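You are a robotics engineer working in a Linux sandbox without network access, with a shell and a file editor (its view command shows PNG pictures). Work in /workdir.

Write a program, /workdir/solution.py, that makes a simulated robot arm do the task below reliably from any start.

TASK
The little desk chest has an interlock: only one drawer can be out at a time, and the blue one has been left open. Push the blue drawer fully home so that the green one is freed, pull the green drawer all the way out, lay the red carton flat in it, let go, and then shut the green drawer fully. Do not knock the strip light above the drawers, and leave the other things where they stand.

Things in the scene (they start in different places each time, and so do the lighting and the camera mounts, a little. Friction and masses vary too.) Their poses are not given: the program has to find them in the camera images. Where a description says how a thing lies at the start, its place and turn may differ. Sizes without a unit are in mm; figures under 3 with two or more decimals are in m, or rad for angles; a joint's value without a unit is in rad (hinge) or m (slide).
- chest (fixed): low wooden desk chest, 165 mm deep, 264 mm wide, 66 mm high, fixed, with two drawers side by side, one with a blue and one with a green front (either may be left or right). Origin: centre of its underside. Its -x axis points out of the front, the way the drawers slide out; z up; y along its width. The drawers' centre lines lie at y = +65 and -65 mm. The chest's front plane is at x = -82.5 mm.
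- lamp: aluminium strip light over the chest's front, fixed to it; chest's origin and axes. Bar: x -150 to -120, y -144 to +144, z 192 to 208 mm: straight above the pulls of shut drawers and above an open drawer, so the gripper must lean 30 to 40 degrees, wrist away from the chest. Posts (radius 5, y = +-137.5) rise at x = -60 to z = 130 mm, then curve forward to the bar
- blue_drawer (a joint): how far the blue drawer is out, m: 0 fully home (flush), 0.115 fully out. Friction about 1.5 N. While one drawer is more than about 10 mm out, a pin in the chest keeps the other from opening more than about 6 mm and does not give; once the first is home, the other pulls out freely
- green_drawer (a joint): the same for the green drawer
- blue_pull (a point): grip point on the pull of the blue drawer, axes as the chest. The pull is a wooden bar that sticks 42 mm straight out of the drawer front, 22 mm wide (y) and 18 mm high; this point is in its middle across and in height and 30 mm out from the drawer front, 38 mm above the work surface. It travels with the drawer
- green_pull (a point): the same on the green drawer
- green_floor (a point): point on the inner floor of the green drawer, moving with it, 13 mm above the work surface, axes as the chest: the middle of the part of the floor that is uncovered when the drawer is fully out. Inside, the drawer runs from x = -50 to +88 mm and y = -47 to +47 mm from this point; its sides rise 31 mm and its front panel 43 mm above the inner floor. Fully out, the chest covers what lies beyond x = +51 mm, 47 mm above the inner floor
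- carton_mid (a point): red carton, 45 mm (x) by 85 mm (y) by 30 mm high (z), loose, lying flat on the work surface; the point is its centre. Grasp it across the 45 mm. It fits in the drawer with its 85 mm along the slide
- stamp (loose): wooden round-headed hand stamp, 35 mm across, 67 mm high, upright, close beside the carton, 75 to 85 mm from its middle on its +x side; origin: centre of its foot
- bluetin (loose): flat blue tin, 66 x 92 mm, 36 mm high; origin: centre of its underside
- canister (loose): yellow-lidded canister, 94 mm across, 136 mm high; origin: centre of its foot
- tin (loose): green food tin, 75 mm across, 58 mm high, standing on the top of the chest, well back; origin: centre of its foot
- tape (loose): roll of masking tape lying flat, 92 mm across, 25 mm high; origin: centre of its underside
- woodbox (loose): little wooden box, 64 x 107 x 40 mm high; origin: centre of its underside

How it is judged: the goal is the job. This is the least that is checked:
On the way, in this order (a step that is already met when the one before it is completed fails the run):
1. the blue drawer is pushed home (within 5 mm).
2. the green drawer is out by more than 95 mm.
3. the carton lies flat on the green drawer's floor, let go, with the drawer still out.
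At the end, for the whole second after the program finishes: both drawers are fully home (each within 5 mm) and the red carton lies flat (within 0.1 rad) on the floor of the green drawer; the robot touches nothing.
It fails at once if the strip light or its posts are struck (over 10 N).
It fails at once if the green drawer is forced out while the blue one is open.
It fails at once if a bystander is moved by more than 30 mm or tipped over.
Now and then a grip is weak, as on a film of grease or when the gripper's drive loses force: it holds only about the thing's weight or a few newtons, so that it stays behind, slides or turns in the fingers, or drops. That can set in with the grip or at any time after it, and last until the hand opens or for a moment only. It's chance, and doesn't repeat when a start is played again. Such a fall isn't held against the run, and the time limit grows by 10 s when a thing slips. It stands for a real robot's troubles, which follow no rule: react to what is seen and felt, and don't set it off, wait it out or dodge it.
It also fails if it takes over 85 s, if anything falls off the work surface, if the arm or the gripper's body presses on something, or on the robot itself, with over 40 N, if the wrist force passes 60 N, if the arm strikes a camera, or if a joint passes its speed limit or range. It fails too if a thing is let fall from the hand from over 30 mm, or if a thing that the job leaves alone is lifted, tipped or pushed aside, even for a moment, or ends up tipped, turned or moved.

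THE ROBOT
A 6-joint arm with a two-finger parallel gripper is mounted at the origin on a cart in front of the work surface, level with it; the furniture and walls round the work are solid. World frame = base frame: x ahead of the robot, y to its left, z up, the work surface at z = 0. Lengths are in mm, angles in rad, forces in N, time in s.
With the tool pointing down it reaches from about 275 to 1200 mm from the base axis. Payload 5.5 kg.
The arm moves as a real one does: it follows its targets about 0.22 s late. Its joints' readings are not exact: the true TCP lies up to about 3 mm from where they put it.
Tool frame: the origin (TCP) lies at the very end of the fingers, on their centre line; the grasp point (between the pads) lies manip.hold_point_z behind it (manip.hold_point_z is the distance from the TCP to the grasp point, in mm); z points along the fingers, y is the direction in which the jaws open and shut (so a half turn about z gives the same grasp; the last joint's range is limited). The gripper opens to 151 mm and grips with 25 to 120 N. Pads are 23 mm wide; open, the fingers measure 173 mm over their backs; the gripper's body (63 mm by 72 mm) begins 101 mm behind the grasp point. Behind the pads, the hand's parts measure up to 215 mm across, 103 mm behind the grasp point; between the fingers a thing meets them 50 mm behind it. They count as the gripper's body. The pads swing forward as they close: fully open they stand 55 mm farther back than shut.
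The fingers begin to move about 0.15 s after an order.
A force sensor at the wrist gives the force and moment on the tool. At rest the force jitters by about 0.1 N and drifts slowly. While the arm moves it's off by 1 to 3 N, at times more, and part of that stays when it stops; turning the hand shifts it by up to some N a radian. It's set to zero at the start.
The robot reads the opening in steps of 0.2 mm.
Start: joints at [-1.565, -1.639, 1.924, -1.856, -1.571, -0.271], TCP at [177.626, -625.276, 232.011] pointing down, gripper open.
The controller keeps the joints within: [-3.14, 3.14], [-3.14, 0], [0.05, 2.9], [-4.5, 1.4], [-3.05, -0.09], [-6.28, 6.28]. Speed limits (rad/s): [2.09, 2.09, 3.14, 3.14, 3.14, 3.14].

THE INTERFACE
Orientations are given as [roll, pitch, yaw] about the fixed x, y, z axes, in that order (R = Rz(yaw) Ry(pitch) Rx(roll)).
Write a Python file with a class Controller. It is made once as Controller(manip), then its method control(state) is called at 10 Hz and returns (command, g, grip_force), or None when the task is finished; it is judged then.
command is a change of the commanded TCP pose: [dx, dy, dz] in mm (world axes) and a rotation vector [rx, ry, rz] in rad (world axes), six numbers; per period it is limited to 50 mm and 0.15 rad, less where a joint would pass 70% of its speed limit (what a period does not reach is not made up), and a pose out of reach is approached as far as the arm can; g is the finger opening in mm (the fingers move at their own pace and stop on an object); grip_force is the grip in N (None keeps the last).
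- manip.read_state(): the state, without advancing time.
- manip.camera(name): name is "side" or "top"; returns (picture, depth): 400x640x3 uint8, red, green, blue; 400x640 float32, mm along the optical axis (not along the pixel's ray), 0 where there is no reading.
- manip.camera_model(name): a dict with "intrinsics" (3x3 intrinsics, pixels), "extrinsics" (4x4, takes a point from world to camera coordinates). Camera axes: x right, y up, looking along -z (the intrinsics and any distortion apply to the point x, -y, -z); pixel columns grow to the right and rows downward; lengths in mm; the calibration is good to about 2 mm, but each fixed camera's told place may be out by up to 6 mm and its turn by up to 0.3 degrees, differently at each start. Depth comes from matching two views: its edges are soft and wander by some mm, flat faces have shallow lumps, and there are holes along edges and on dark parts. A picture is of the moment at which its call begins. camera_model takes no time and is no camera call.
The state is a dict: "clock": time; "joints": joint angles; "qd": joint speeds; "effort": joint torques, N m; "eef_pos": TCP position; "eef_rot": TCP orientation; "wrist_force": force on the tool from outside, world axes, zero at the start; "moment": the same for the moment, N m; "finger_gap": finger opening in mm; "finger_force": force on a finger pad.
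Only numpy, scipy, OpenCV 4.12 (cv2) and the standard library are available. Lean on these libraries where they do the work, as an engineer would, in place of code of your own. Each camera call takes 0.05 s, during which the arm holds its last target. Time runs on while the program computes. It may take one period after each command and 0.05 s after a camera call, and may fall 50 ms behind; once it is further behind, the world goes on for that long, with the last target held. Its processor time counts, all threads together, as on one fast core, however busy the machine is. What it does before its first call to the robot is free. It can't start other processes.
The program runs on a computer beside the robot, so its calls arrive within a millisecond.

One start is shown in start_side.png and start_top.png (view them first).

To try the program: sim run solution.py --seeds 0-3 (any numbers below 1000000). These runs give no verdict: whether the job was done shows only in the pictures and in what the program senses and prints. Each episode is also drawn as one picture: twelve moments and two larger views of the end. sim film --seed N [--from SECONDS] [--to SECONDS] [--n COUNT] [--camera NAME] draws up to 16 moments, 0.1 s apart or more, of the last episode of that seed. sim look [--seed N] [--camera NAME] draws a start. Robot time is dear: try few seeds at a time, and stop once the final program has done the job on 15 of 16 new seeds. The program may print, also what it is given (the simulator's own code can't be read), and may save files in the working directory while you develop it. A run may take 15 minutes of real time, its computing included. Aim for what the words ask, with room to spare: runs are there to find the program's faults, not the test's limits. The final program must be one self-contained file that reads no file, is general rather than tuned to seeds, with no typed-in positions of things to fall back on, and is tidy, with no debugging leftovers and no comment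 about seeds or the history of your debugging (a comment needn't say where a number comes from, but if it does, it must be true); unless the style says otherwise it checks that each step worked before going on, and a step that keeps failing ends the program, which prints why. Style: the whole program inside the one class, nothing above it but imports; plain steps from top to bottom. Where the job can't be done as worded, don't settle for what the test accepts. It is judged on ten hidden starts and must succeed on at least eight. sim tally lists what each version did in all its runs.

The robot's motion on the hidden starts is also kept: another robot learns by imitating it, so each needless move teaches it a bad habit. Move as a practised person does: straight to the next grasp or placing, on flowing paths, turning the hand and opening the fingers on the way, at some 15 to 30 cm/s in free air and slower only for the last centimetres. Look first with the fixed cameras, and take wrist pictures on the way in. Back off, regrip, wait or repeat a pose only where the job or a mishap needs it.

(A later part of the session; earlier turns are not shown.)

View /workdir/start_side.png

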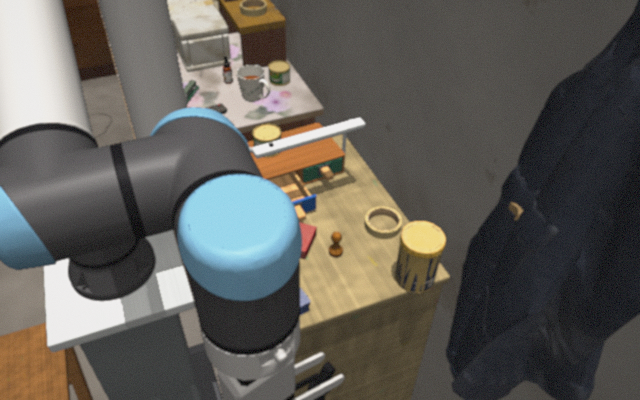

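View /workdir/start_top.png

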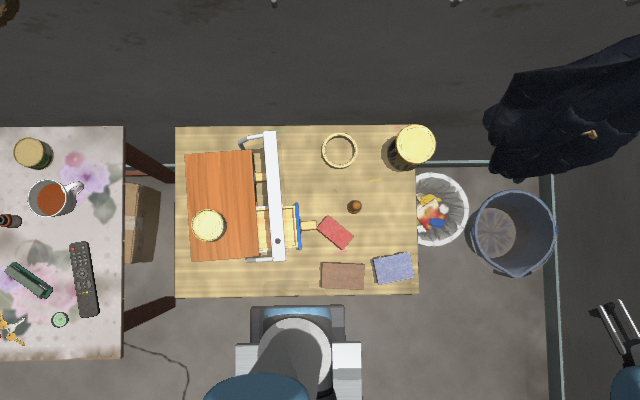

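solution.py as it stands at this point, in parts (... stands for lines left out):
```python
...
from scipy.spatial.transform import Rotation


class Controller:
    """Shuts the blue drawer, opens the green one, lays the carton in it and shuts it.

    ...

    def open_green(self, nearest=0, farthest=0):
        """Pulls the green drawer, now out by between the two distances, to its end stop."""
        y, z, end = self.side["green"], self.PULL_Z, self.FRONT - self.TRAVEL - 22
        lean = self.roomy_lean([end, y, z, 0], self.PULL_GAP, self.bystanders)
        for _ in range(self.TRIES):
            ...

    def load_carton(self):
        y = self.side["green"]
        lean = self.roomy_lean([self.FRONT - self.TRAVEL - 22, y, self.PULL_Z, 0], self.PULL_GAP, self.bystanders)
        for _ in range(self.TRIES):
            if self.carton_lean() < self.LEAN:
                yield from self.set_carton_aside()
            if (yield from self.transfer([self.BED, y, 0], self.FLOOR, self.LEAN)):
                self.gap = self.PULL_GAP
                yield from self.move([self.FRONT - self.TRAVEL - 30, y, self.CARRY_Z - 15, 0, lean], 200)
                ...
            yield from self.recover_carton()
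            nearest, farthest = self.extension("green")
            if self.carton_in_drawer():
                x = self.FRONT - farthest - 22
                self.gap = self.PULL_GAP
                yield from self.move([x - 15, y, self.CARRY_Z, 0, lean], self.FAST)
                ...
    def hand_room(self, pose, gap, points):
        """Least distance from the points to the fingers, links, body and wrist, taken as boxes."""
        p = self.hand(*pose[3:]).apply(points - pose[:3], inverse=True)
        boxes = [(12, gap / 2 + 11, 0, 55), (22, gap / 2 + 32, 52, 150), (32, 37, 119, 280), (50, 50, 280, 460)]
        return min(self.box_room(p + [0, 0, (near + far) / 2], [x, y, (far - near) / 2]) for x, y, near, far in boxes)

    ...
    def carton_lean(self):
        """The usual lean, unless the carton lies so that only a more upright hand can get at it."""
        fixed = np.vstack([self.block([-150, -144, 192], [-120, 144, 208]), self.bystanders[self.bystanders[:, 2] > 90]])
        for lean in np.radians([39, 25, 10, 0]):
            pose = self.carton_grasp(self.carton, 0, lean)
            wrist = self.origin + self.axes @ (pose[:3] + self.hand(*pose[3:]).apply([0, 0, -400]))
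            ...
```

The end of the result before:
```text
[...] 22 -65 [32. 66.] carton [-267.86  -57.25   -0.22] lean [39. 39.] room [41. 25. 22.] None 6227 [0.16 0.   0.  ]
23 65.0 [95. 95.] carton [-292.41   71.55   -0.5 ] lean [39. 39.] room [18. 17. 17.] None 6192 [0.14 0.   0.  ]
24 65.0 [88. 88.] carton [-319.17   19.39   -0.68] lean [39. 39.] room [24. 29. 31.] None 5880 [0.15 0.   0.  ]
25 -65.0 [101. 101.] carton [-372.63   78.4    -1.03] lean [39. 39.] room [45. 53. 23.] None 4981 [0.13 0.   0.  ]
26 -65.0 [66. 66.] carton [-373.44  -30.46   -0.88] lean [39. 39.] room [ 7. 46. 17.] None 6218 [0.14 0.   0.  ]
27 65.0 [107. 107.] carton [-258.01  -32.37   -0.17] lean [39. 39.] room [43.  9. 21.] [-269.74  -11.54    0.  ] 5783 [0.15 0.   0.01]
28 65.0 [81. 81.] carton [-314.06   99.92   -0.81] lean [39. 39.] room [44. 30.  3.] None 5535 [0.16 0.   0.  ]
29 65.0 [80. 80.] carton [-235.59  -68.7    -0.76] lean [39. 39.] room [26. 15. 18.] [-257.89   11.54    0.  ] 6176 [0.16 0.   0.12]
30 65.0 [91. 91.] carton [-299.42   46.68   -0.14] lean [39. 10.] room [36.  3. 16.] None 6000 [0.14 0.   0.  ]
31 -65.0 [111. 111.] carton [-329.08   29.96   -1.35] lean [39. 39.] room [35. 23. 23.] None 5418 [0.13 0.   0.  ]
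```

View /workdir/dev/t.png

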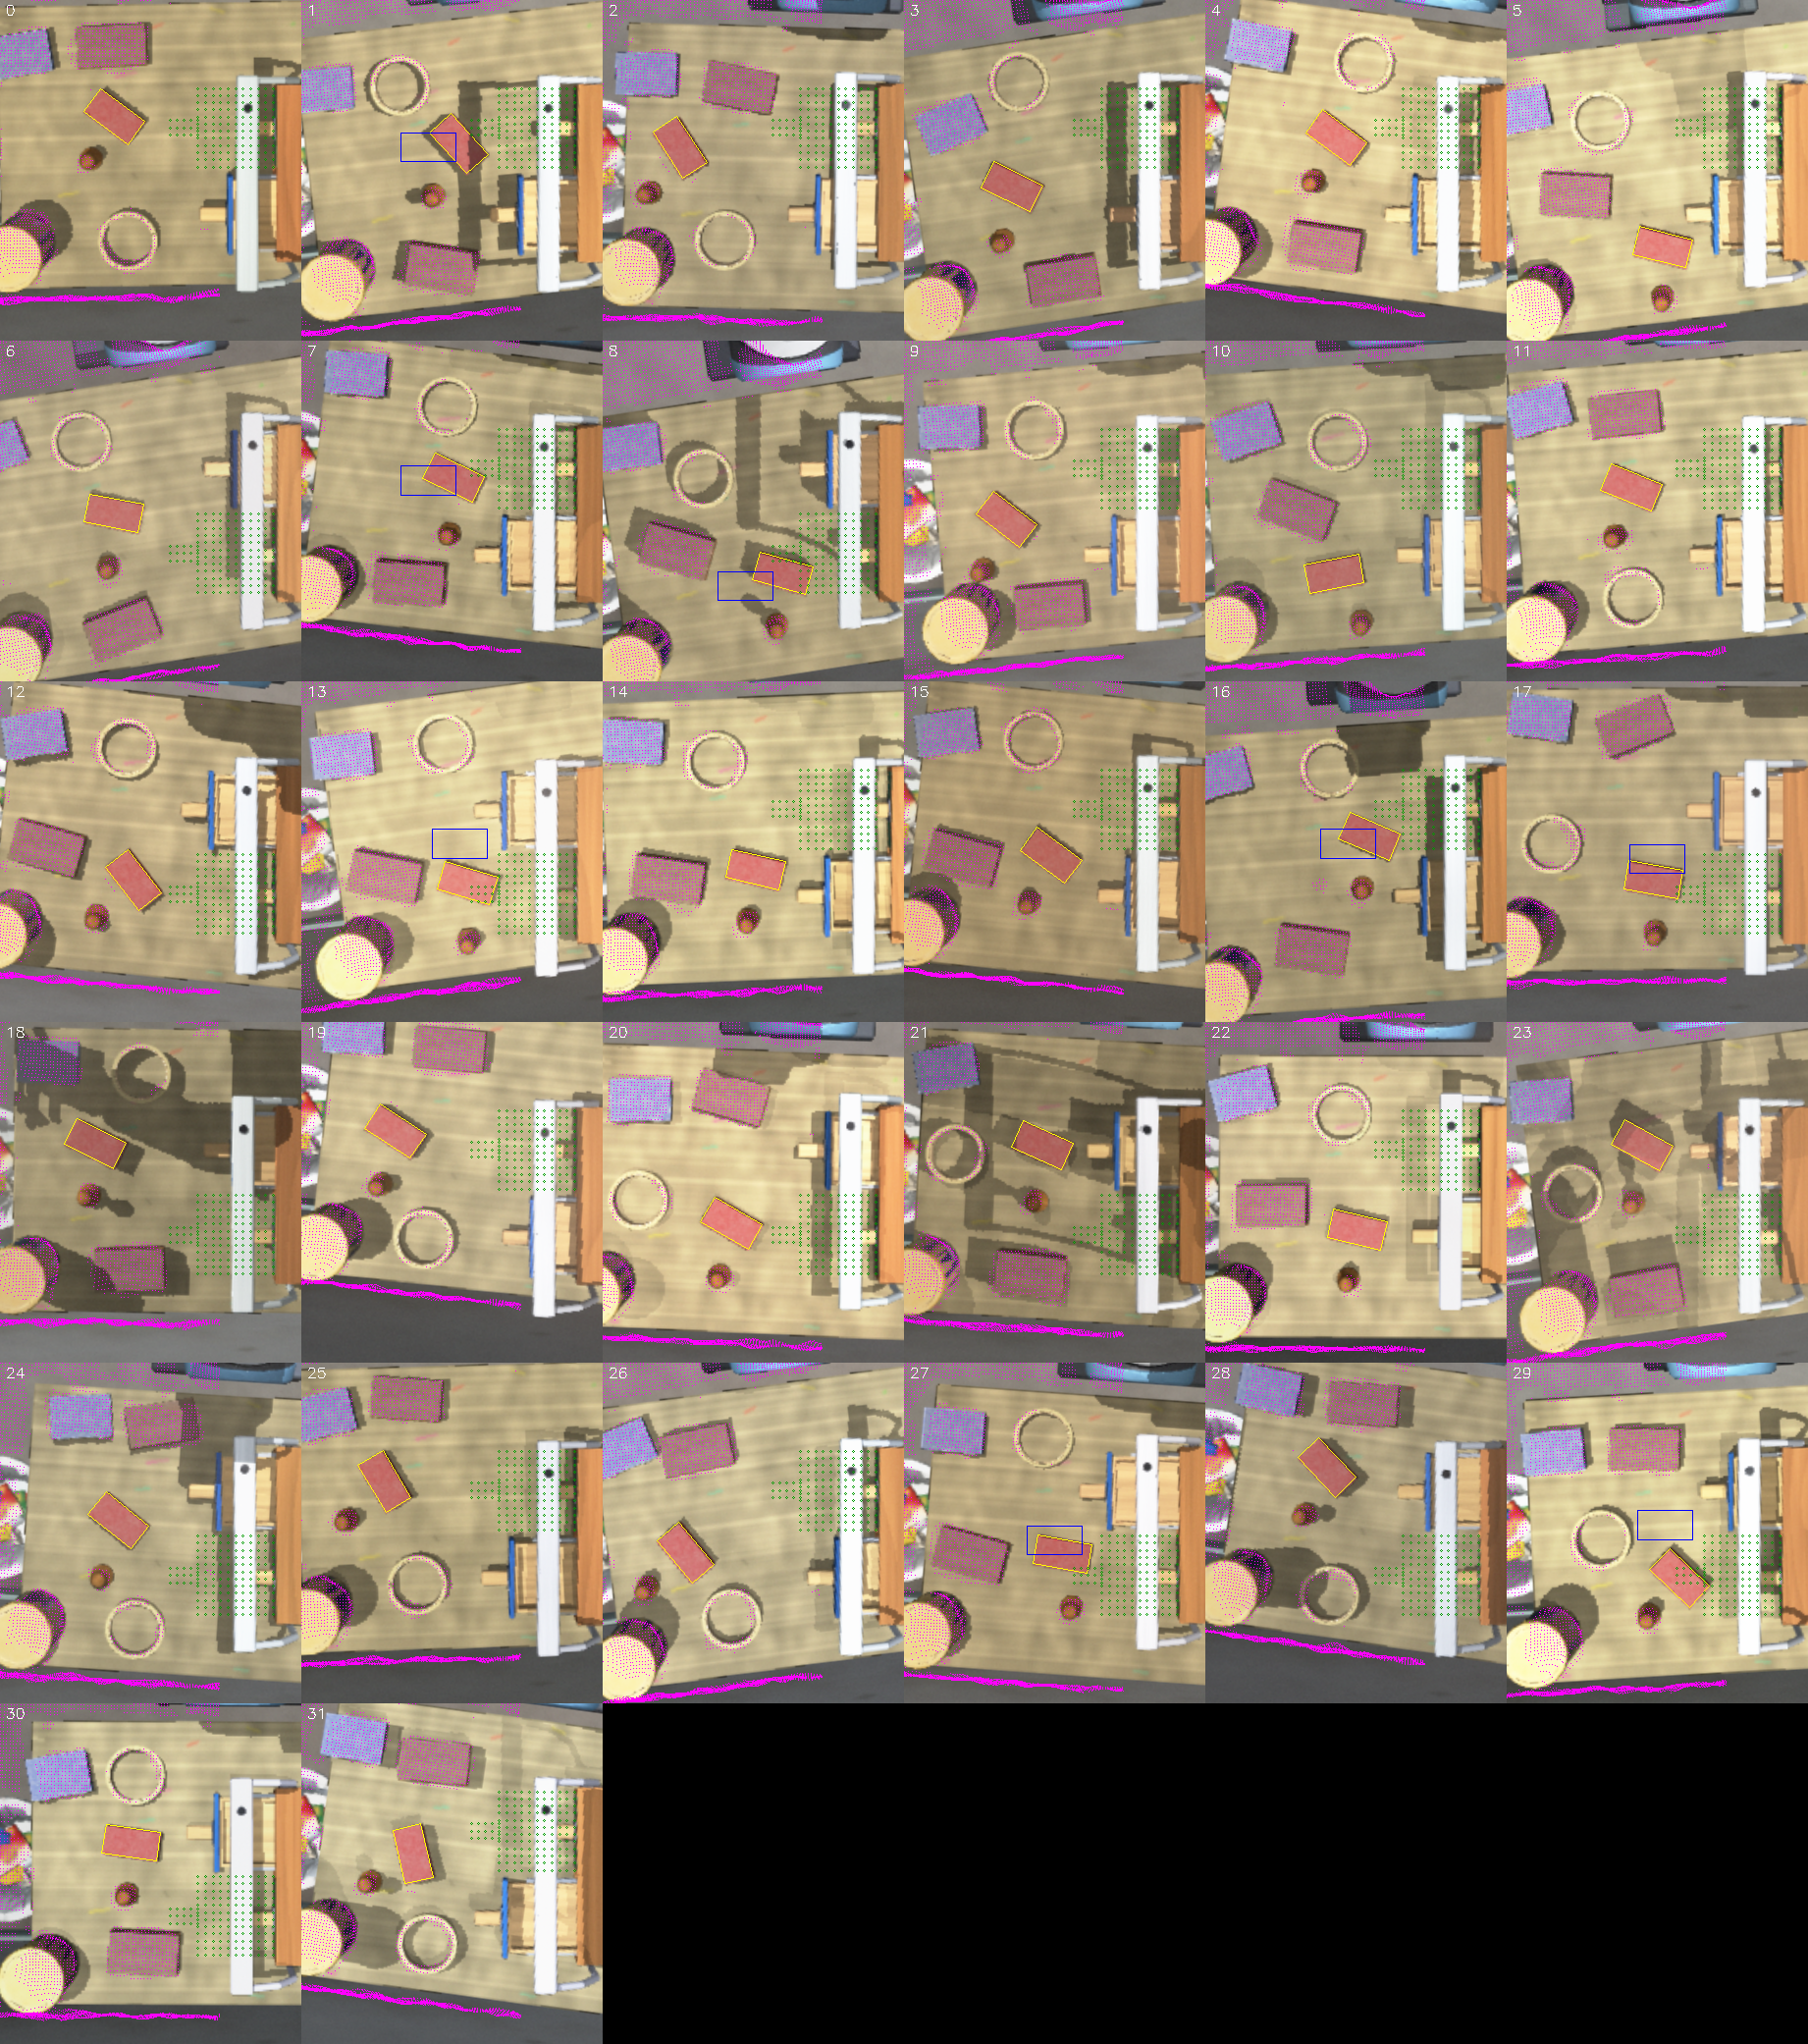

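```bash
cd /workdir; python3 - <<'E'
s=open('solution.py').read()
def rep(a,b,n=1):
    global s
    assert s.count(a)==n,(a,s.count(a))
    s=s.replace(a,b)
rep("(32, 37, 119, 280)","(24, 37, 119, 280)")
rep("np.radians([39, 25, 10, 0])","np.radians([39, 33, 20, 10, 0])")
rep('''            if self.carton_lean() < self.LEAN:
                yield from self.set_carton_aside()
            if (yield from self.transfer([self.BED, y, 0], self.FLOOR, self.LEAN)):''','''            if self.carton_lean() < np.radians(30):
                yield from self.set_carton_aside()
            if (yield from self.transfer([self.BED, y, 0], self.FLOOR, self.carton_lean())):''')
s=s.replace("TRAVEL - 22","TRAVEL - 17").replace("out - 22","out - 17").replace("farthest - 22","farthest - 17")
open('solution.py','w').write(s)
E
cat > dev/mk.py <<'E'
import sys
s=open('/workdir/solution.py').read().replace('class Controller:','class Sol:')
s+='''
import pickle,time,inspect
class Controller(Sol):
    def __init__(s,m):
        Sol.__init__(s,m);s.L=[];s.pics=[];s.name='/workdir/dev/log/%d.pkl'%time.time_ns();s.last=None;s.pk=0;s.t0=0
    def where(s):
        g=s.steps;n=[]
        while g is not None and g.gi_frame is not None:
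            n.append((g.gi_code.co_name,g.gi_frame.f_lineno));g=g.gi_yieldfrom
        return '/'.join('%s:%d'%x for x in n[1:] if x[0] not in('move','hold','settle'))
    def look(s):
        Sol.look(s);s.pics.append((s.seen['clock'],s.picture,s.height.astype('f2'),s.eye,s.eye_axes,s.lens))
    def register_hand(s):
        o=s.origin;r=Sol.register_hand(s);print('register',r,((s.origin-o)@s.axes).round(1));return r
    def extension(s,c):
        r=Sol.extension(s,c);print('ext',c,np.round(r,1));return r
    def control(s,st):
        o=getattr(s,'origin',None)
        r=Sol.control(s,st)
        if o is not None and (o!=s.origin).any(): print('  t=%.1f origin shift'%st['clock'],((s.origin-o)@s.axes).round(1))
        if o is None: print('blue side',s.side['blue'],'carton',s.carton.round(1),'in way',s.carton_in_the_way(),s.name[-12:])
        r=s.inject(st,r)
        s.L.append(dict(t=st['clock'],w=s.where(),raw=s.pose.copy(),tcp=s.tcp(),F=s.force(),gap=st['finger_gap'],ff=st['finger_force'],q=st['joints'],R=s.axes.T@Rotation.from_euler('xyz',st['eef_rot']).as_matrix()))
        if r is None: pickle.dump((s.L,s.pics,s.bystanders,s.side),open(s.name,'wb'))
        return r
    def inject(s,st,r):
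        return r
'''
if len(sys.argv)>1: s+=open(sys.argv[1]).read()
open('/workdir/dev/dbg.py','w').write(s)
E
cat > dev/show.py <<'E'
import sys,glob,pickle,numpy as np,cv2
np.set_printoptions(suppress=True,precision=1,linewidth=200)
L,pics,B,side=pickle.load(open(glob.glob('/workdir/dev/log/*'+sys.argv[1]+'*')[0],'rb'))
a,b=map(float,sys.argv[2:4]) if len(sys.argv)>2 else (0,999)
for l in L:
    if a<=l['t']<=b: print('%.2f'%l['t'],l['w'][-34:],l['raw'][:3],l['tcp'],'F',l['F'],'g%.1f f%.0f'%(l['gap'],l['ff']))
o=[cv2.putText(cv2.resize(p[1][100:320,160:460],None,fx=2,fy=2,interpolation=cv2.INTER_CUBIC),'%.1f'%p[0],(5,20),0,.7,(255,255,255)) for p in pics]
o+=[o[0]*0]*(-len(o)%3)
cv2.imwrite('/workdir/dev/t.png',np.vstack([np.hstack(o[i:i+3]) for i in range(0,len(o),3)])[...,::-1])
E
mkdir -p dev/log; python3 dev/mk.py; sim run dev/dbg.py --seeds 0; python3 dev/show.py ''
```

```text
seed 0: ran (22.25 s)
  peaks (forces smoothed over 0.04 s; joint_speed as a share of its limit): {'wrist_N': 46.02, 'joint_speed': 0.18}
  printed:
    ext blue [32.1 66.3]
    blue side -65 carton [-335.2  -25.1   -0.5] in way False 47967422.pkl
    register True [2. 2. 0.]
      t=3.1 origin shift [2. 2. 0.]
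      t=5.9 origin shift [-1.1  0.   0. ]
      t=8.1 origin shift [-0.   0.4  0. ]
    ext green [115. 115.]
    ext green [114.6 114.6]
      t=20.1 origin shift [-1. -0.  0.]
    Done: the carton is in the green drawer and both drawers are home.
seed 0 drawn, picture: /workdir/pics/film_35_0.png
1 run
0.00 shut_blue:81 [-823.2  206.2  227.8] [-846.7  216.6  232. ] F [0. 0. 0.] g150.7 f0
0.15 shut_blue:81 [-799.6  195.7  223.6] [-846.5  216.5  232. ] F [-0.2  0.3  0.2] g150.7 f0
0.25 shut_blue:81 [-776.1  185.3  219.4] [-844.1  215.5  231.6] F [-0.6  0.4  0.1] g146.3 f0
0.35 shut_blue:81 [-752.6  174.9  215.3] [-837.7  212.6  230.4] F [0.2 0.7 0.7] g134.4 f0
0.45 shut_blue:81 [-729.1  164.4  211.1] [-826.3  207.4  228.3] F [-0.7  0.4  0.8] g118.7 f0
0.55 shut_blue:81 [-705.6  154.   206.9] [-809.6  199.7  225.3] F [-0.2  0.6 -0.9] g100.0 f0
0.65 shut_blue:81 [-682.1  143.6  202.7] [-789.3  190.4  221.6] F [ 0.7  0.7 -0. ] g80.6 f0
0.75 shut_blue:81 [-658.6  133.2  198.5] [-767.2  180.4  217.7] F [-1.2  1.3  0.6] g64.5 f0
0.85 shut_blue:81 [-635.1  122.7  194.3] [-744.3  170.2  213.6] F [-1.  -0.3  0.1] g48.6 f0
0.95 shut_blue:81 [-611.5  112.3  190.2] [-721.   159.8  209.4] F [-0.8  0.4 -0.6] g39.9 f0
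1.05 shut_blue:81 [-588.   101.9  186. ] [-697.6  149.4  205.2] F [0.1 0.  0.4] g39.9 f0
1.15 shut_blue:81 [-564.5   91.4  181.8] [-674.2  139.   201. ] F [ 0.1 -0.5  0. ] g39.9 f0
1.25 shut_blue:81 [-541.    81.   177.6] [-650.7  128.5  196.8] F [-0.   0.3  0.2] g39.9 f0
1.35 shut_blue:81 [-517.5   70.6  173.4] [-627.2  118.1  192.6] F [ 0.7  0.5 -1.1] g39.9 f0
1.45 shut_blue:81 [-494.    60.2  169.2] [-603.7  107.7  188.4] F [-1.  -0.1  0.1] g39.9 f0
1.55 shut_blue:81 [-470.5   49.7  165. ] [-580.2   97.3  184.2] F [0.6 0.2 0.4] g39.9 f0
1.65 shut_blue:81 [-447.    39.3  160.9] [-556.7   86.8  180. ] F [ 0.6 -0.2  1. ] g39.9 f0
1.75 shut_blue:81 [-423.4   28.9  156.7] [-533.2   76.4  175.9] F [ 0.6  0.1 -0.1] g39.9 f0
1.85 shut_blue:81 [-399.9   18.4  152.5] [-509.7   66.   171.7] F [-0.2 -0.7 -0.2] g39.9 f0
1.95 shut_blue:81 [-376.4    8.   148.3] [-486.2   55.6  167.5] F [ 0.1 -1.2 -0.2] g39.9 f0
2.05 shut_blue:81 [-352.9   -2.4  144.1] [-462.6   45.2  163.3] F [ 0.3 -1.2  0.4] g39.9 f0
2.15 shut_blue:81 [-329.4  -12.9  139.9] [-439.1   34.7  159.1] F [ 0.4  0.5 -0.1] g39.9 f0
2.25 shut_blue:81 [-305.9  -23.3  135.7] [-415.6   24.3  154.9] F [-0.1 -0.6  1.1] g39.9 f0
2.35 shut_blue:81 [-282.4  -33.7  131.6] [-392.1   13.9  150.7] F [ 0.  -0.2 -0.1] g39.9 f0
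2.45 shut_blue:81 [-258.9  -44.1  127.4] [-368.6    3.5  146.5] F [ 0.6  0.1 -0. ] g39.9 f0
2.55 shut_blue:81 [-235.3  -54.6  123.2] [-345.1   -7.   142.3] F [-0.2 -0.   0.3] g39.9 f0
2.65 shut_blue:81 [-211.8  -65.   119. ] [-321.6  -17.4  138.1] F [-0.2 -0.5  0.5] g39.9 f0
2.75 shut_blue:82 [-204.3  -65.   109. ] [-298.1  -27.9  133.9] F [ 0.8 -0.7 -0.6] g39.9 f0
2.85 shut_blue:82 [-196.8  -65.    99. ] [-274.7  -38.2  129.7] F [-0.7 -0.8  1. ] g39.9 f0
2.95 shut_blue:82 [-189.3  -65.    89. ] [-252.8  -47.5  124.9] F [ 0.4 -1.   0.9] g39.9 f0
3.05 shut_blue:82 [-181.8  -65.    79. ] [-233.6  -54.9  119.2] F [-0.5 -0.5  1.2] g39.9 f0
3.15 shut_blue:89 [-178.8  -65.    70.4] [-219.9  -62.1  112.2] F [ 0.5 -0.8  0.3] g39.9 f0
3.30 shut_blue:89 [-175.8  -65.    61.8] [-203.6  -65.6  100.7] F [-0.2 -0.5  0.1] g39.9 f0
3.40 shut_blue:89 [-172.8  -65.    53.2] [-196.3  -66.4   93.3] F [-0.5  0.   0.9] g39.9 f0
3.50 shut_blue:89 [-169.8  -65.    44.6] [-189.9  -66.4   85. ] F [ 0.3 -0.6 -0. ] g39.9 f0
3.60 shut_blue:89 [-166.8  -65.    36. ] [-184.2  -66.1   76.2] F [ 0.   0.2 -0.3] g39.9 f0
3.70 shut_blue:90/push_home:175 [-155.4  -65.    36. ] [-179.5  -65.7   67.5] F [-0.3 -0.2  0.6] g39.9 f0
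3.80 shut_blue:90/push_home:175 [-144.  -65.   36.] [-175.6  -65.5   58.9] F [-0.4 -0.5  0.6] g39.9 f0
3.90 shut_blue:90/push_home:175 [-132.5  -65.    36. ] [-171.2  -65.2   51.1] F [-0.7 -0.4 -0.4] g39.9 f0
4.00 shut_blue:90/push_home:175 [-121.1  -65.    36. ] [-165.8  -65.1   44.8] F [-0.2  0.3 -0.1] g39.9 f0
4.10 shut_blue:90/push_home:175 [-109.7  -65.    36. ] [-158.6  -65.1   40.4] F [-0.9 -0.5 -0.1] g39.9 f0
4.20 shut_blue:90/push_home:175 [-98.2 -65.   36. ] [-149.6  -65.2   38. ] F [-3.  -0.5  2. ] g39.9 f1
4.30 shut_blue:90/push_home:177 [-97.2 -65.   36. ] [-139.4  -65.3   36.9] F [-2.5 -0.3  1.9] g39.9 f1
4.40 shut_blue:90/push_home:177 [-96.2 -65.   36. ] [-128.5  -65.4   36.4] F [-1.7  0.5  1.7] g39.9 f1
4.50 shut_blue:90/push_home:177 [-95.2 -65.   36. ] [-118.3  -65.3   36.2] F [-1.6 -0.1  1.3] g39.9 f1
4.60 shut_blue:90/push_home:177 [-94.2 -65.   36. ] [-109.8  -65.3   36.1] F [-1.2 -0.4  1.6] g39.9 f1
4.70 shut_blue:90/push_home:177 [-93.2 -65.   36. ] [-103.4  -65.2   36.1] F [-1.7 -0.2  1.7] g39.9 f1
4.80 shut_blue:90/push_home:177 [-92.2 -65.   36. ] [-99.4 -65.2  36.1] F [-1.6 -0.2  1.2] g39.9 f1
4.90 shut_blue:90/push_home:177 [-91.2 -65.   36. ] [-97.1 -65.2  36.1] F [-1.7 -0.4  1.5] g39.9 f1
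5.00 shut_blue:90/push_home:177 [-90.2 -65.   36. ] [-95.5 -65.1  36.1] F [-1.8 -0.3  1.5] g39.9 f1
5.10 shut_blue:90/push_home:177 [-89.2 -65.   36. ] [-94.2 -65.2  36.1] F [-1.7  0.1  1.3] g39.9 f1
5.20 shut_blue:90/push_home:177 [-88.2 -65.   36. ] [-93.1 -65.1  36.1] F [-2.  -0.1  1.4] g39.9 f1
5.30 shut_blue:90/push_home:177 [-87.2 -65.   36. ] [-92.  -65.1  36.1] F [-1.8 -0.3  1.4] g39.9 f1
5.40 shut_blue:90/push_home:179 [-103.8  -65.2   38.4] [-91.4 -65.2  36. ] F [-11.1   2.7   4.4] g39.9 f6
5.50 shut_blue:90/push_home:179 [-116.2  -65.1   40.8] [-91.2 -65.4  36. ] F [-16.9   5.7   6.6] g39.9 f8
5.60 shut_blue:90/push_home:179 [-128.6  -65.1   43.2] [-92.1 -65.2  36.3] F [0.  0.2 0.1] g39.9 f0
5.70 shut_blue:90/push_home:179 [-141.   -65.    45.6] [-95.5 -65.1  36.9] F [ 0.2 -0.2  0.4] g39.9 f0
5.80 shut_blue:90/push_home:179 [-153.4  -65.    48. ] [-101.8  -65.2   38.1] F [ 0.5 -0.5  0.3] g39.9 f0
5.90 open_green:112 [-153.   -50.6   48. ] [-109.7  -65.2   39.8] F [-0.5 -0.3  0.8] g39.9 f0
6.00 open_green:112 [-152.7  -36.1   48. ] [-120.5  -65.2   41.8] F [ 0.5 -1.1  0.8] g39.9 f0
6.10 open_green:112 [-152.4  -21.7   48. ] [-131.1  -63.8   43.8] F [ 0.  -0.9  0.7] g39.9 f0
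6.20 open_green:112 [-152.1   -7.2   48. ] [-140.1  -59.8   45.6] F [-0.6 -0.8  0.7] g39.9 f0
6.30 open_green:112 [-151.8    7.2   48. ] [-146.5  -52.7   46.8] F [-1.3 -0.4  0.5] g39.9 f0
6.40 open_green:112 [-151.5   21.7   48. ] [-150.1  -42.3   47.6] F [-0.5 -0.5  0. ] g39.9 f0
6.50 open_green:112 [-151.1   36.1   48. ] [-151.6  -29.7   48. ] F [-0.7  0.3  0. ] g39.9 f0
6.60 open_green:112 [-150.8   50.6   48. ] [-152.2  -16.    48.2] F [-0.7 -0.1  0.1] g39.9 f0
6.70 open_green:112 [-150.5   65.    48. ] [-152.2   -1.8   48.3] F [-0.1 -1.4  0.9] g39.9 f0
6.80 open_green:113 [-142.   65.   46.] [-152.1   12.5   48.3] F [-0.5 -0.1  0.1] g39.9 f0
6.90 open_green:113 [-133.5   65.    44. ] [-151.7   26.8   48.3] F [-0.4  0.4  1.5] g39.9 f0
7.00 open_green:113 [-125.   65.   42.] [-150.5   39.7   48.1] F [-0.4  0.2  0.6] g39.9 f0
7.10 open_green:113 [-116.5   65.    40. ] [-147.8   50.1   47.5] F [-0.2  0.2  0.9] g39.9 f0
7.20 open_green:113 [-108.   65.   38.] [-143.4   57.4   46.5] F [-0.4  0.6  0.5] g39.9 f0
7.30 open_green:113 [-99.5  65.   36. ] [-137.2   61.5   45. ] F [-0.6  0.1  0.3] g39.9 f0
7.40 open_green:114 [-99.5  65.   36. ] [-129.7   63.4   43.1] F [-0.1  0.1  1. ] g39.9 f0
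7.50 open_green:114 [-99.5  65.   36. ] [-121.8   64.2   41.2] F [ 0.1 -0.   0.5] g39.9 f0
7.60 open_green:114 [-99.5  65.   36. ] [-114.3   64.6   39.5] F [ 0.2 -0.2 -0. ] g39.9 f0
7.70 open_green:114 [-99.5  65.   36. ] [-108.2   64.8   38. ] F [ 0.4 -0.1 -0. ] g39.9 f0
7.80 open_green:116/grasp:243 [-99.5  65.   36. ] [-103.9   65.    37. ] F [ 0.5 -0.3  0.3] g39.9 f0
7.90 open_green:116/grasp:243 [-99.5  65.   36. ] [-101.5   65.    36.4] F [ 0.3 -0.2  0.5] g39.9 f0
8.00 open_green:116/grasp:243 [-99.5  65.   36. ] [-100.4   65.    36.2] F [-0.1 -0.1  0.3] g33.6 f0
8.10 open_green:118 [-99.5  65.   36. ] [-100.1   64.4   36.2] F [-4.1  3.4  8.8] g20.7 f25
8.20 open_green:119 [-113.   65.   36.] [-100.    64.4   36.2] F [-6.6  3.8  8.9] g20.7 f25
8.30 open_green:119 [-126.5   65.    36. ] [-100.1   64.4   36.2] F [-4.   2.6  7.8] g20.7 f25
8.40 open_green:119 [-140.   65.   36.] [-101.    64.6   36.2] F [ 2.  -0.6  5.5] g20.5 f25
8.50 open_green:119 [-153.5   65.    36. ] [-104.6   64.6   36.2] F [ 2.5 -1.6  4.7] g20.5 f25
8.60 open_green:119 [-167.   65.   36.] [-111.2   64.6   36.2] F [ 2.2 -2.5  3.9] g20.5 f25
8.70 open_green:119 [-180.5   65.    36. ] [-120.8   64.5   36.2] F [ 1.8 -2.2  4. ] g20.5 f25
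8.80 open_green:119 [-194.   65.   36.] [-132.5   64.4   36.2] F [ 2.5 -2.6  3.3] g20.5 f25
8.90 open_green:119 [-207.5   65.    36. ] [-145.3   64.4   36.1] F [ 1.5 -2.7  2.8] g20.5 f25
9.00 open_green:121 [-208.5   65.    36. ] [-158.4   64.3   36.1] F [ 1.5 -3.2  2.4] g20.5 f25
9.10 open_green:121 [-209.5   65.    36. ] [-171.7   64.3   36.1] F [ 1.4 -3.7  0.4] g20.5 f25
9.20 open_green:121 [-210.5   65.    36. ] [-183.9   64.2   36.1] F [ 0.9 -5.5 -1.6] g20.5 f25
9.30 open_green:121 [-211.5   65.    36. ] [-194.1   64.2   36.1] F [ 0.9 -6.6 -3.3] g20.5 f25
9.40 open_green:121 [-212.5   65.    36. ] [-201.5   64.2   36.2] F [ 0.8 -7.3 -3.9] g20.5 f25
9.50 open_green:121 [-213.5   65.    36. ] [-206.1   64.2   36.2] F [ 1.2 -8.6 -4.7] g20.5 f25
9.60 open_green:121 [-214.5   65.    36. ] [-208.8   64.2   36.2] F [ 1.2 -9.8 -4.7] g20.5 f25
9.70 open_green:121 [-215.5   65.    36. ] [-210.6   64.2   36.2] F [ 1.4 -9.9 -5.6] g20.5 f25
9.80 open_green:121 [-216.5   65.    36. ] [-211.9   64.2   36.2] F [  1.5 -10.1  -5.7] g20.5 f25
9.90 open_green:121 [-217.5   65.    36. ] [-213.    64.2   36.2] F [  1.6 -10.2  -6.2] g20.5 f25
10.00 open_green:121 [-218.5   65.    36. ] [-214.1   64.2   36.2] F [  1.6 -10.7  -6.7] g20.5 f25
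10.10 open_green:121 [-219.5   65.    36. ] [-215.1   64.2   36.2] F [  1.6 -10.9  -6.6] g20.5 f25
10.20 open_green:123/release:251 [-219.5   65.    36. ] [-215.7   64.3   36.2] F [  9.5 -13.6  -8.4] g20.4 f26
10.30 open_green:123/release:251 [-219.5   65.    36. ] [-216.    64.4   36.2] F [ 17.5 -17.1  -8.2] g20.4 f26
10.40 open_green:123/release:251 [-219.5   65.    36. ] [-217.    64.8   36. ] F [-0.1  0.5  0.4] g26.7 f0
10.50 open_green:128/rise:238 [-222.8   65.    53.7] [-218.4   65.    36. ] F [-0.1 -0.3  0.6] g39.7 f0
10.65 open_green:128/rise:238 [-226.2   65.    71.3] [-219.1   65.    36.2] F [-0.  -0.4  0.2] g39.9 f0
10.75 open_green:128/rise:238 [-229.5   65.    89. ] [-219.6   65.1   37.9] F [-0.3 -0.1  0.1] g39.9 f0
10.85 load_carton:139/transfer:196 [-249.6   46.4   90. ] [-220.6   65.1   42.7] F [-0.4  0.  -0.8] g39.9 f0
10.95 load_carton:139/transfer:196 [-269.6   27.9   91. ] [-222.5   64.9   51.1] F [ 0.  -0.8 -0.3] g39.9 f0
11.05 load_carton:139/transfer:196 [-289.7    9.3   92. ] [-226.7   62.8   62. ] F [ 0.8 -0.9  0.5] g46.3 f0
11.15 load_carton:139/transfer:196 [-309.7   -9.3   93. ] [-234.1   57.6   72.7] F [0.6 0.6 0.4] g57.8 f0
11.25 load_carton:139/transfer:196 [-329.8  -27.8   94. ] [-245.3   48.3   81.2] F [ 1.  -0.   1.3] g58.0 f0
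11.35 load_carton:139/transfer:198 [-329.8  -27.8   82.3] [-260.2   34.9   86.5] F [-0.3  0.4  1.1] g58.0 f0
11.45 load_carton:139/transfer:198 [-329.8  -27.8   70.6] [-277.6   18.9   89.2] F [-1.1 -0.5 -0.5] g58.0 f0
11.55 load_carton:139/transfer:198 [-329.8  -27.8   58.9] [-294.8    3.3   89.9] F [-1.  -0.1  0.6] g58.0 f0
11.65 load_carton:139/transfer:198 [-329.8  -27.8   47.1] [-309.1   -9.5   87.8] F [-1.  -1.1  1.8] g58.0 f0
11.75 load_carton:139/transfer:198 [-329.8  -27.8   35.4] [-319.5  -18.7   82.9] F [-1.8 -1.   1.2] g58.0 f0
11.85 load_carton:139/transfer:198 [-329.8  -27.8   23.7] [-325.3  -23.8   75. ] F [-1.3 -0.3  1.2] g58.0 f0
11.95 load_carton:139/transfer:198 [-329.8  -27.8   12. ] [-328.   -26.2   65.1] F [-0.8 -1.5  0.3] g58.0 f0
12.05 load_carton:139/transfer:200 [-329.8  -27.8   12. ] [-329.2  -27.2   54.1] F [-0.2 -0.4 -0.1] g58.0 f0
12.15 load_carton:139/transfer:200 [-329.8  -27.8   12. ] [-329.7  -27.7   42.8] F [-0.4 -1.1  0.1] g58.0 f0
12.25 load_carton:139/transfer:200 [-329.8  -27.8   12. ] [-329.8  -27.8   32.4] F [ 0.3 -0.3  0. ] g58.0 f0
12.35 load_carton:139/transfer:200 [-329.8  -27.8   12. ] [-329.8  -27.8   24. ] F [ 0.1 -0.7 -0.2] g58.0 f0
12.45 load_carton:139/transfer:200 [-329.8  -27.8   12. ] [-329.8  -27.8   18. ] F [-0.3  0.1  0.2] g58.0 f0
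12.55 _carton:139/transfer:201/grasp:243 [-329.8  -27.8   12. ] [-329.7  -27.8   14.7] F [ 0.  -0.3  0.4] g58.0 f0
12.65 _carton:139/transfer:201/grasp:243 [-329.8  -27.8   12. ] [-329.8  -27.8   13.2] F [-0.2 -0.5  0.4] g58.0 f0
12.75 _carton:139/transfer:201/grasp:243 [-329.8  -27.8   12. ] [-329.8  -27.8   12.5] F [-0.3 -0.3  0.4] g51.6 f0
12.85 load_carton:139/transfer:203 [-329.8  -27.8   28.4] [-329.9  -28.    12.4] F [-1.   6.1 13.8] g44.2 f24
12.95 load_carton:139/transfer:203 [-329.8  -27.8   44.8] [-329.9  -27.9   12.5] F [-0.7  2.3  5.4] g44.2 f25
13.05 load_carton:139/transfer:203 [-329.8  -27.8   61.2] [-329.7  -27.7   13.8] F [-0.4 -0.5 -1.3] g44.2 f26
13.15 load_carton:139/transfer:203 [-329.8  -27.8   77.6] [-329.7  -27.7   18.2] F [-0.4 -0.8 -1.7] g44.2 f26
13.25 load_carton:139/transfer:203 [-329.8  -27.8   94. ] [-329.7  -27.7   26.1] F [-0.1 -0.4 -1.7] g44.2 f26
13.35 load_carton:139/transfer:203 [-311.3  -19.4   94. ] [-329.9  -27.8   37.7] F [-0.2 -1.1 -1.2] g44.2 f26
13.45 load_carton:139/transfer:203 [-292.8  -11.    94. ] [-329.8  -27.9   51.8] F [ 0.1 -0.3  0.1] g44.2 f26
13.55 load_carton:139/transfer:203 [-274.4   -2.5   94. ] [-328.2  -27.2   65.6] F [-0.5 -0.3 -0.3] g44.2 f26
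13.65 load_carton:139/transfer:203 [-255.9    5.9   94. ] [-323.2  -24.9   77.3] F [-1.2 -0.1 -0.5] g44.2 f26
13.75 load_carton:139/transfer:203 [-237.4   14.4   94. ] [-314.1  -20.8   85.6] F [-0.9 -0.3  0.2] g44.2 f26
13.85 load_carton:139/transfer:203 [-218.9   22.8   94. ] [-300.7  -14.9   90.2] F [-0.9  0.1  0.1] g44.2 f26
13.95 load_carton:139/transfer:203 [-200.4   31.2   94. ] [-284.5   -7.6   92.4] F [-1.   0.6 -0. ] g44.2 f26
14.05 load_carton:139/transfer:203 [-181.9   39.7   94. ] [-266.9    0.3   93.3] F [ 0.1  0.1 -0.6] g44.2 f26
14.15 load_carton:139/transfer:203 [-163.5   48.1   94. ] [-248.8    8.5   93.7] F [ 0.7  0.  -0.8] g44.2 f26
14.25 load_carton:139/transfer:203 [-145.    56.6   94. ] [-230.5   16.8   93.9] F [-0.5 -0.7 -1.1] g44.2 f26
14.35 load_carton:139/transfer:203 [-126.5   65.    94. ] [-212.    25.2   94. ] F [-0.1 -0.5 -0.8] g44.2 f26
14.45 load_carton:139/transfer:206 [-126.5   65.    83.5] [-193.6   33.6   94. ] F [ 0.  -0.2 -1.2] g44.2 f26
14.55 load_carton:139/transfer:206 [-126.5   65.    73. ] [-175.3   41.9   93.9] F [ 0.2 -0.8 -0.8] g44.2 f26
14.65 load_carton:139/transfer:206 [-126.5   65.    62.5] [-158.7   49.6   92.8] F [ 0.   0.1 -0.1] g44.2 f26
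14.75 load_carton:139/transfer:206 [-126.5   65.    52. ] [-145.4   55.8   90. ] F [ 0.4 -0.1 -0.2] g44.2 f26
14.85 load_carton:139/transfer:206 [-126.5   65.    41.5] [-136.    60.3   84.8] F [ 0.7  0.3 -0.7] g44.2 f26
14.95 load_carton:139/transfer:206 [-126.5   65.    31. ] [-130.9   62.8   77.3] F [ 0.1  0.1 -0.5] g44.2 f26
15.05 load_carton:139/transfer:207 [-126.5   65.    30. ] [-128.5   63.9   68.2] F [-0.3  0.1 -0.1] g44.2 f26
15.15 load_carton:139/transfer:207 [-126.5   65.    29. ] [-127.4   64.5   58.4] F [ 0.3  0.4 -0.9] g44.2 f26
15.25 load_carton:139/transfer:207 [-126.5   65.    28. ] [-126.9   64.7   49.1] F [ 0.3 -0.3 -1.1] g44.2 f26
15.35 load_carton:139/transfer:207 [-126.5   65.    27. ] [-126.7   64.9   41.3] F [-0.4 -0.5 -1.6] g44.2 f26
15.45 load_carton:139/transfer:207 [-126.5   65.    26. ] [-126.6   65.    35.5] F [ 0.3 -0.4 -0.9] g44.2 f26
15.55 load_carton:139/transfer:207 [-126.5   65.    25. ] [-126.5   65.1   31.8] F [-0.5 -0.2 -1.2] g44.2 f26
15.65 load_carton:139/transfer:207 [-126.5   65.    24. ] [-126.5   65.1   29.6] F [-0.4 -0.7 -1. ] g44.2 f26
15.75 load_carton:139/transfer:207 [-126.5   65.    23. ] [-126.5   65.1   28. ] F [-0.1 -0.6 -0.8] g44.2 f26
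15.85 load_carton:139/transfer:207 [-126.5   65.    22. ] [-126.5   65.1   26.8] F [-0.  -0.2 -0.7] g44.2 f26
15.95 arton:139/transfer:217/release:251 [-126.5   65.    22. ] [-126.5   65.    25.8] F [-1.6  7.3 20.2] g44.2 f28
16.05 arton:139/transfer:217/release:251 [-126.5   65.    22. ] [-126.3   64.9   25.4] F [-2.6 17.2 45.1] g44.2 f30
16.15 d_carton:139/transfer:219/rise:238 [-126.5   65.    38.8] [-126.5   64.9   24.1] F [-0.2 -0.2  0.1] g50.5 f0
16.25 d_carton:139/transfer:219/rise:238 [-126.5   65.    55.5] [-126.5   65.    23.2] F [-0.2 -0.3  0.1] g58.0 f0
16.35 d_carton:139/transfer:219/rise:238 [-126.5   65.    72.2] [-126.4   65.1   24.3] F [-0.4 -0.2 -0.1] g58.0 f0
16.45 d_carton:139/transfer:219/rise:238 [-126.5   65.    89. ] [-126.4   65.1   28.6] F [-0.5  0.2 -0.4] g58.0 f0
16.55 load_carton:141 [-146.7   65.    87. ] [-126.5   65.    36.6] F [ 0.   0.1 -0.6] g58.0 f0
16.65 load_carton:141 [-166.9   65.    85. ] [-126.8   64.9   48.2] F [ 0.1 -0.3  0.3] g58.0 f0
16.75 load_carton:141 [-187.1   65.    83. ] [-129.    64.7   60.8] F [ 0.7 -0.1  0.7] g51.6 f0
16.85 load_carton:141 [-207.3   65.    81. ] [-134.5   64.6   71.5] F [ 0.6 -0.5  1.3] g40.1 f0
16.95 load_carton:141 [-227.5   65.    79. ] [-144.3   64.6   78.7] F [ 0.4 -0.3  0.9] g39.9 f0
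17.05 load_carton:142 [-224.2   65.    68.2] [-158.6   64.5   81.9] F [ 0.1 -0.7  1.2] g39.9 f0
17.15 load_carton:142 [-221.    65.    57.5] [-175.9   64.3   82.3] F [0.4 0.1 1.5] g39.9 f0
17.25 load_carton:142 [-217.8   65.    46.8] [-192.6   64.3   80.6] F [-0.9 -0.2  1.1] g39.9 f0
17.35 load_carton:142 [-214.5   65.    36. ] [-205.9   64.4   76.7] F [-1.1 -0.2  0.4] g39.9 f0
17.45 shut_green:161/push_home:175 [-202.9   65.    36. ] [-214.5   64.5   70.6] F [-1.3  0.   0.3] g39.9 f0
17.60 shut_green:161/push_home:175 [-191.2   65.    36. ] [-218.4   64.8   59.3] F [-0.4 -0.1 -0.3] g39.9 f0
17.70 shut_green:161/push_home:175 [-179.6   65.    36. ] [-217.    64.8   52.3] F [-0.8  0.4  0.3] g39.9 f0
17.80 shut_green:161/push_home:175 [-168.   65.   36.] [-212.6   64.8   46. ] F [-0.7 -0.4  0.6] g39.9 f0
17.90 shut_green:161/push_home:175 [-156.4   65.    36. ] [-205.8   64.8   41.1] F [-5.3  0.8  2.1] g39.9 f2
18.00 shut_green:161/push_home:175 [-144.7   65.    36. ] [-196.9   64.7   38.3] F [-2.   0.4  1.3] g39.9 f1
18.10 shut_green:161/push_home:175 [-133.1   65.    36. ] [-186.5   64.6   37. ] F [-2.6  0.4  1.6] g39.9 f1
18.20 shut_green:161/push_home:175 [-121.5   65.    36. ] [-175.4   64.6   36.5] F [-3.1  0.3  1.1] g39.9 f1
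18.30 shut_green:161/push_home:175 [-109.9   65.    36. ] [-164.    64.6   36.2] F [-2.2 -0.4  2. ] g39.9 f1
18.40 shut_green:161/push_home:175 [-98.2  65.   36. ] [-152.5   64.6   36.1] F [-1.8  0.3  2. ] g39.9 f1
18.50 shut_green:161/push_home:177 [-97.2  65.   36. ] [-140.9   64.6   36. ] F [-2.5  0.8  1.5] g39.9 f1
18.60 shut_green:161/push_home:177 [-96.2  65.   36. ] [-129.4   64.6   36. ] F [-1.4  1.3  1.5] g39.9 f1
18.70 shut_green:161/push_home:177 [-95.2  65.   36. ] [-118.8   64.7   36. ] F [-1.8 -0.   1.4] g39.9 f1
18.80 shut_green:161/push_home:177 [-94.2  65.   36. ] [-110.    64.8   36. ] F [-0.8  0.4  1.9] g39.9 f1
18.90 shut_green:161/push_home:177 [-93.2  65.   36. ] [-103.6   64.8   36. ] F [-1.1 -0.2  1.4] g39.9 f1
19.00 shut_green:161/push_home:177 [-92.2  65.   36. ] [-99.5  64.9  36. ] F [-1.9  0.   1.2] g39.9 f1
19.10 shut_green:161/push_home:177 [-91.2  65.   36. ] [-97.1  64.9  36. ] F [-1.6 -0.1  1.4] g39.9 f1
19.20 shut_green:161/push_home:177 [-90.2  65.   36. ] [-95.5  64.9  36. ] F [-1.6  0.2  1.5] g39.9 f1
19.30 shut_green:161/push_home:177 [-89.2  65.   36. ] [-94.2  64.9  36.1] F [-1.7  0.3  1.2] g39.9 f1
19.40 shut_green:161/push_home:177 [-88.2  65.   36. ] [-93.1  64.9  36. ] F [-2.   0.2  0.9] g39.9 f1
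19.50 shut_green:161/push_home:177 [-87.2  65.   36. ] [-92.   64.9  36.1] F [-1.6  0.1  1.3] g39.9 f1
19.60 shut_green:161/push_home:179 [-103.6   64.9   38.4] [-91.2  64.8  36. ] F [-8.6  1.6  2.9] g39.9 f4
19.70 shut_green:161/push_home:179 [-116.    64.9   40.8] [-91.1  64.7  36. ] F [-14.    4.5   4.2] g39.9 f7
19.80 shut_green:161/push_home:179 [-128.4   64.9   43.2] [-91.9  64.9  36.3] F [0.5 0.  0.1] g39.9 f0
19.90 shut_green:161/push_home:179 [-140.8   65.    45.6] [-95.4  64.9  36.9] F [0.1 0.4 0.3] g39.9 f0
20.00 shut_green:161/push_home:179 [-153.2   65.    48. ] [-101.8   64.9   38.1] F [ 0.7 -0.4 -0. ] g39.9 f0
20.10 shut_green:162/rise:238 [-163.2   65.    61.7] [-109.7   64.8   39.7] F [-0.4 -0.7  0.1] g39.9 f0
20.20 shut_green:162/rise:238 [-173.2   65.    75.3] [-120.5   64.7   41.9] F [-0.2 -0.1  0.4] g39.9 f0
20.30 shut_green:162/rise:238 [-183.2   65.    89. ] [-132.1   64.7   45.3] F [ 0.3 -0.3  0.1] g39.9 f0
20.40 shut_green:163 [-183.2   65.    89. ] [-143.7   64.7   50.6] F [ 0.  -0.1  0.2] g39.9 f0
20.50 shut_green:163 [-183.2   65.    89. ] [-155.    64.6   58.3] F [-0.7  0.3 -0.1] g39.9 f0
20.60 shut_green:163 [-183.2   65.    89. ] [-165.    64.6   67.4] F [-0.5 -0.9  0.3] g39.9 f0
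20.70 shut_green:163 [-183.2   65.    89. ] [-172.8   64.6   75.9] F [-0.5 -0.7  0.2] g39.9 f0
20.80 shut_green:163 [-183.2   65.    89. ] [-178.1   64.6   82.3] F [-0.9 -0.1  1. ] g39.9 f0
20.90  [-183.2   65.    89. ] [-181.    64.7   86. ] F [-0.4 -0.2  0.3] g39.9 f0
```

View /workdir/dev/t.png

View /workdir/pics/film_35_0.png

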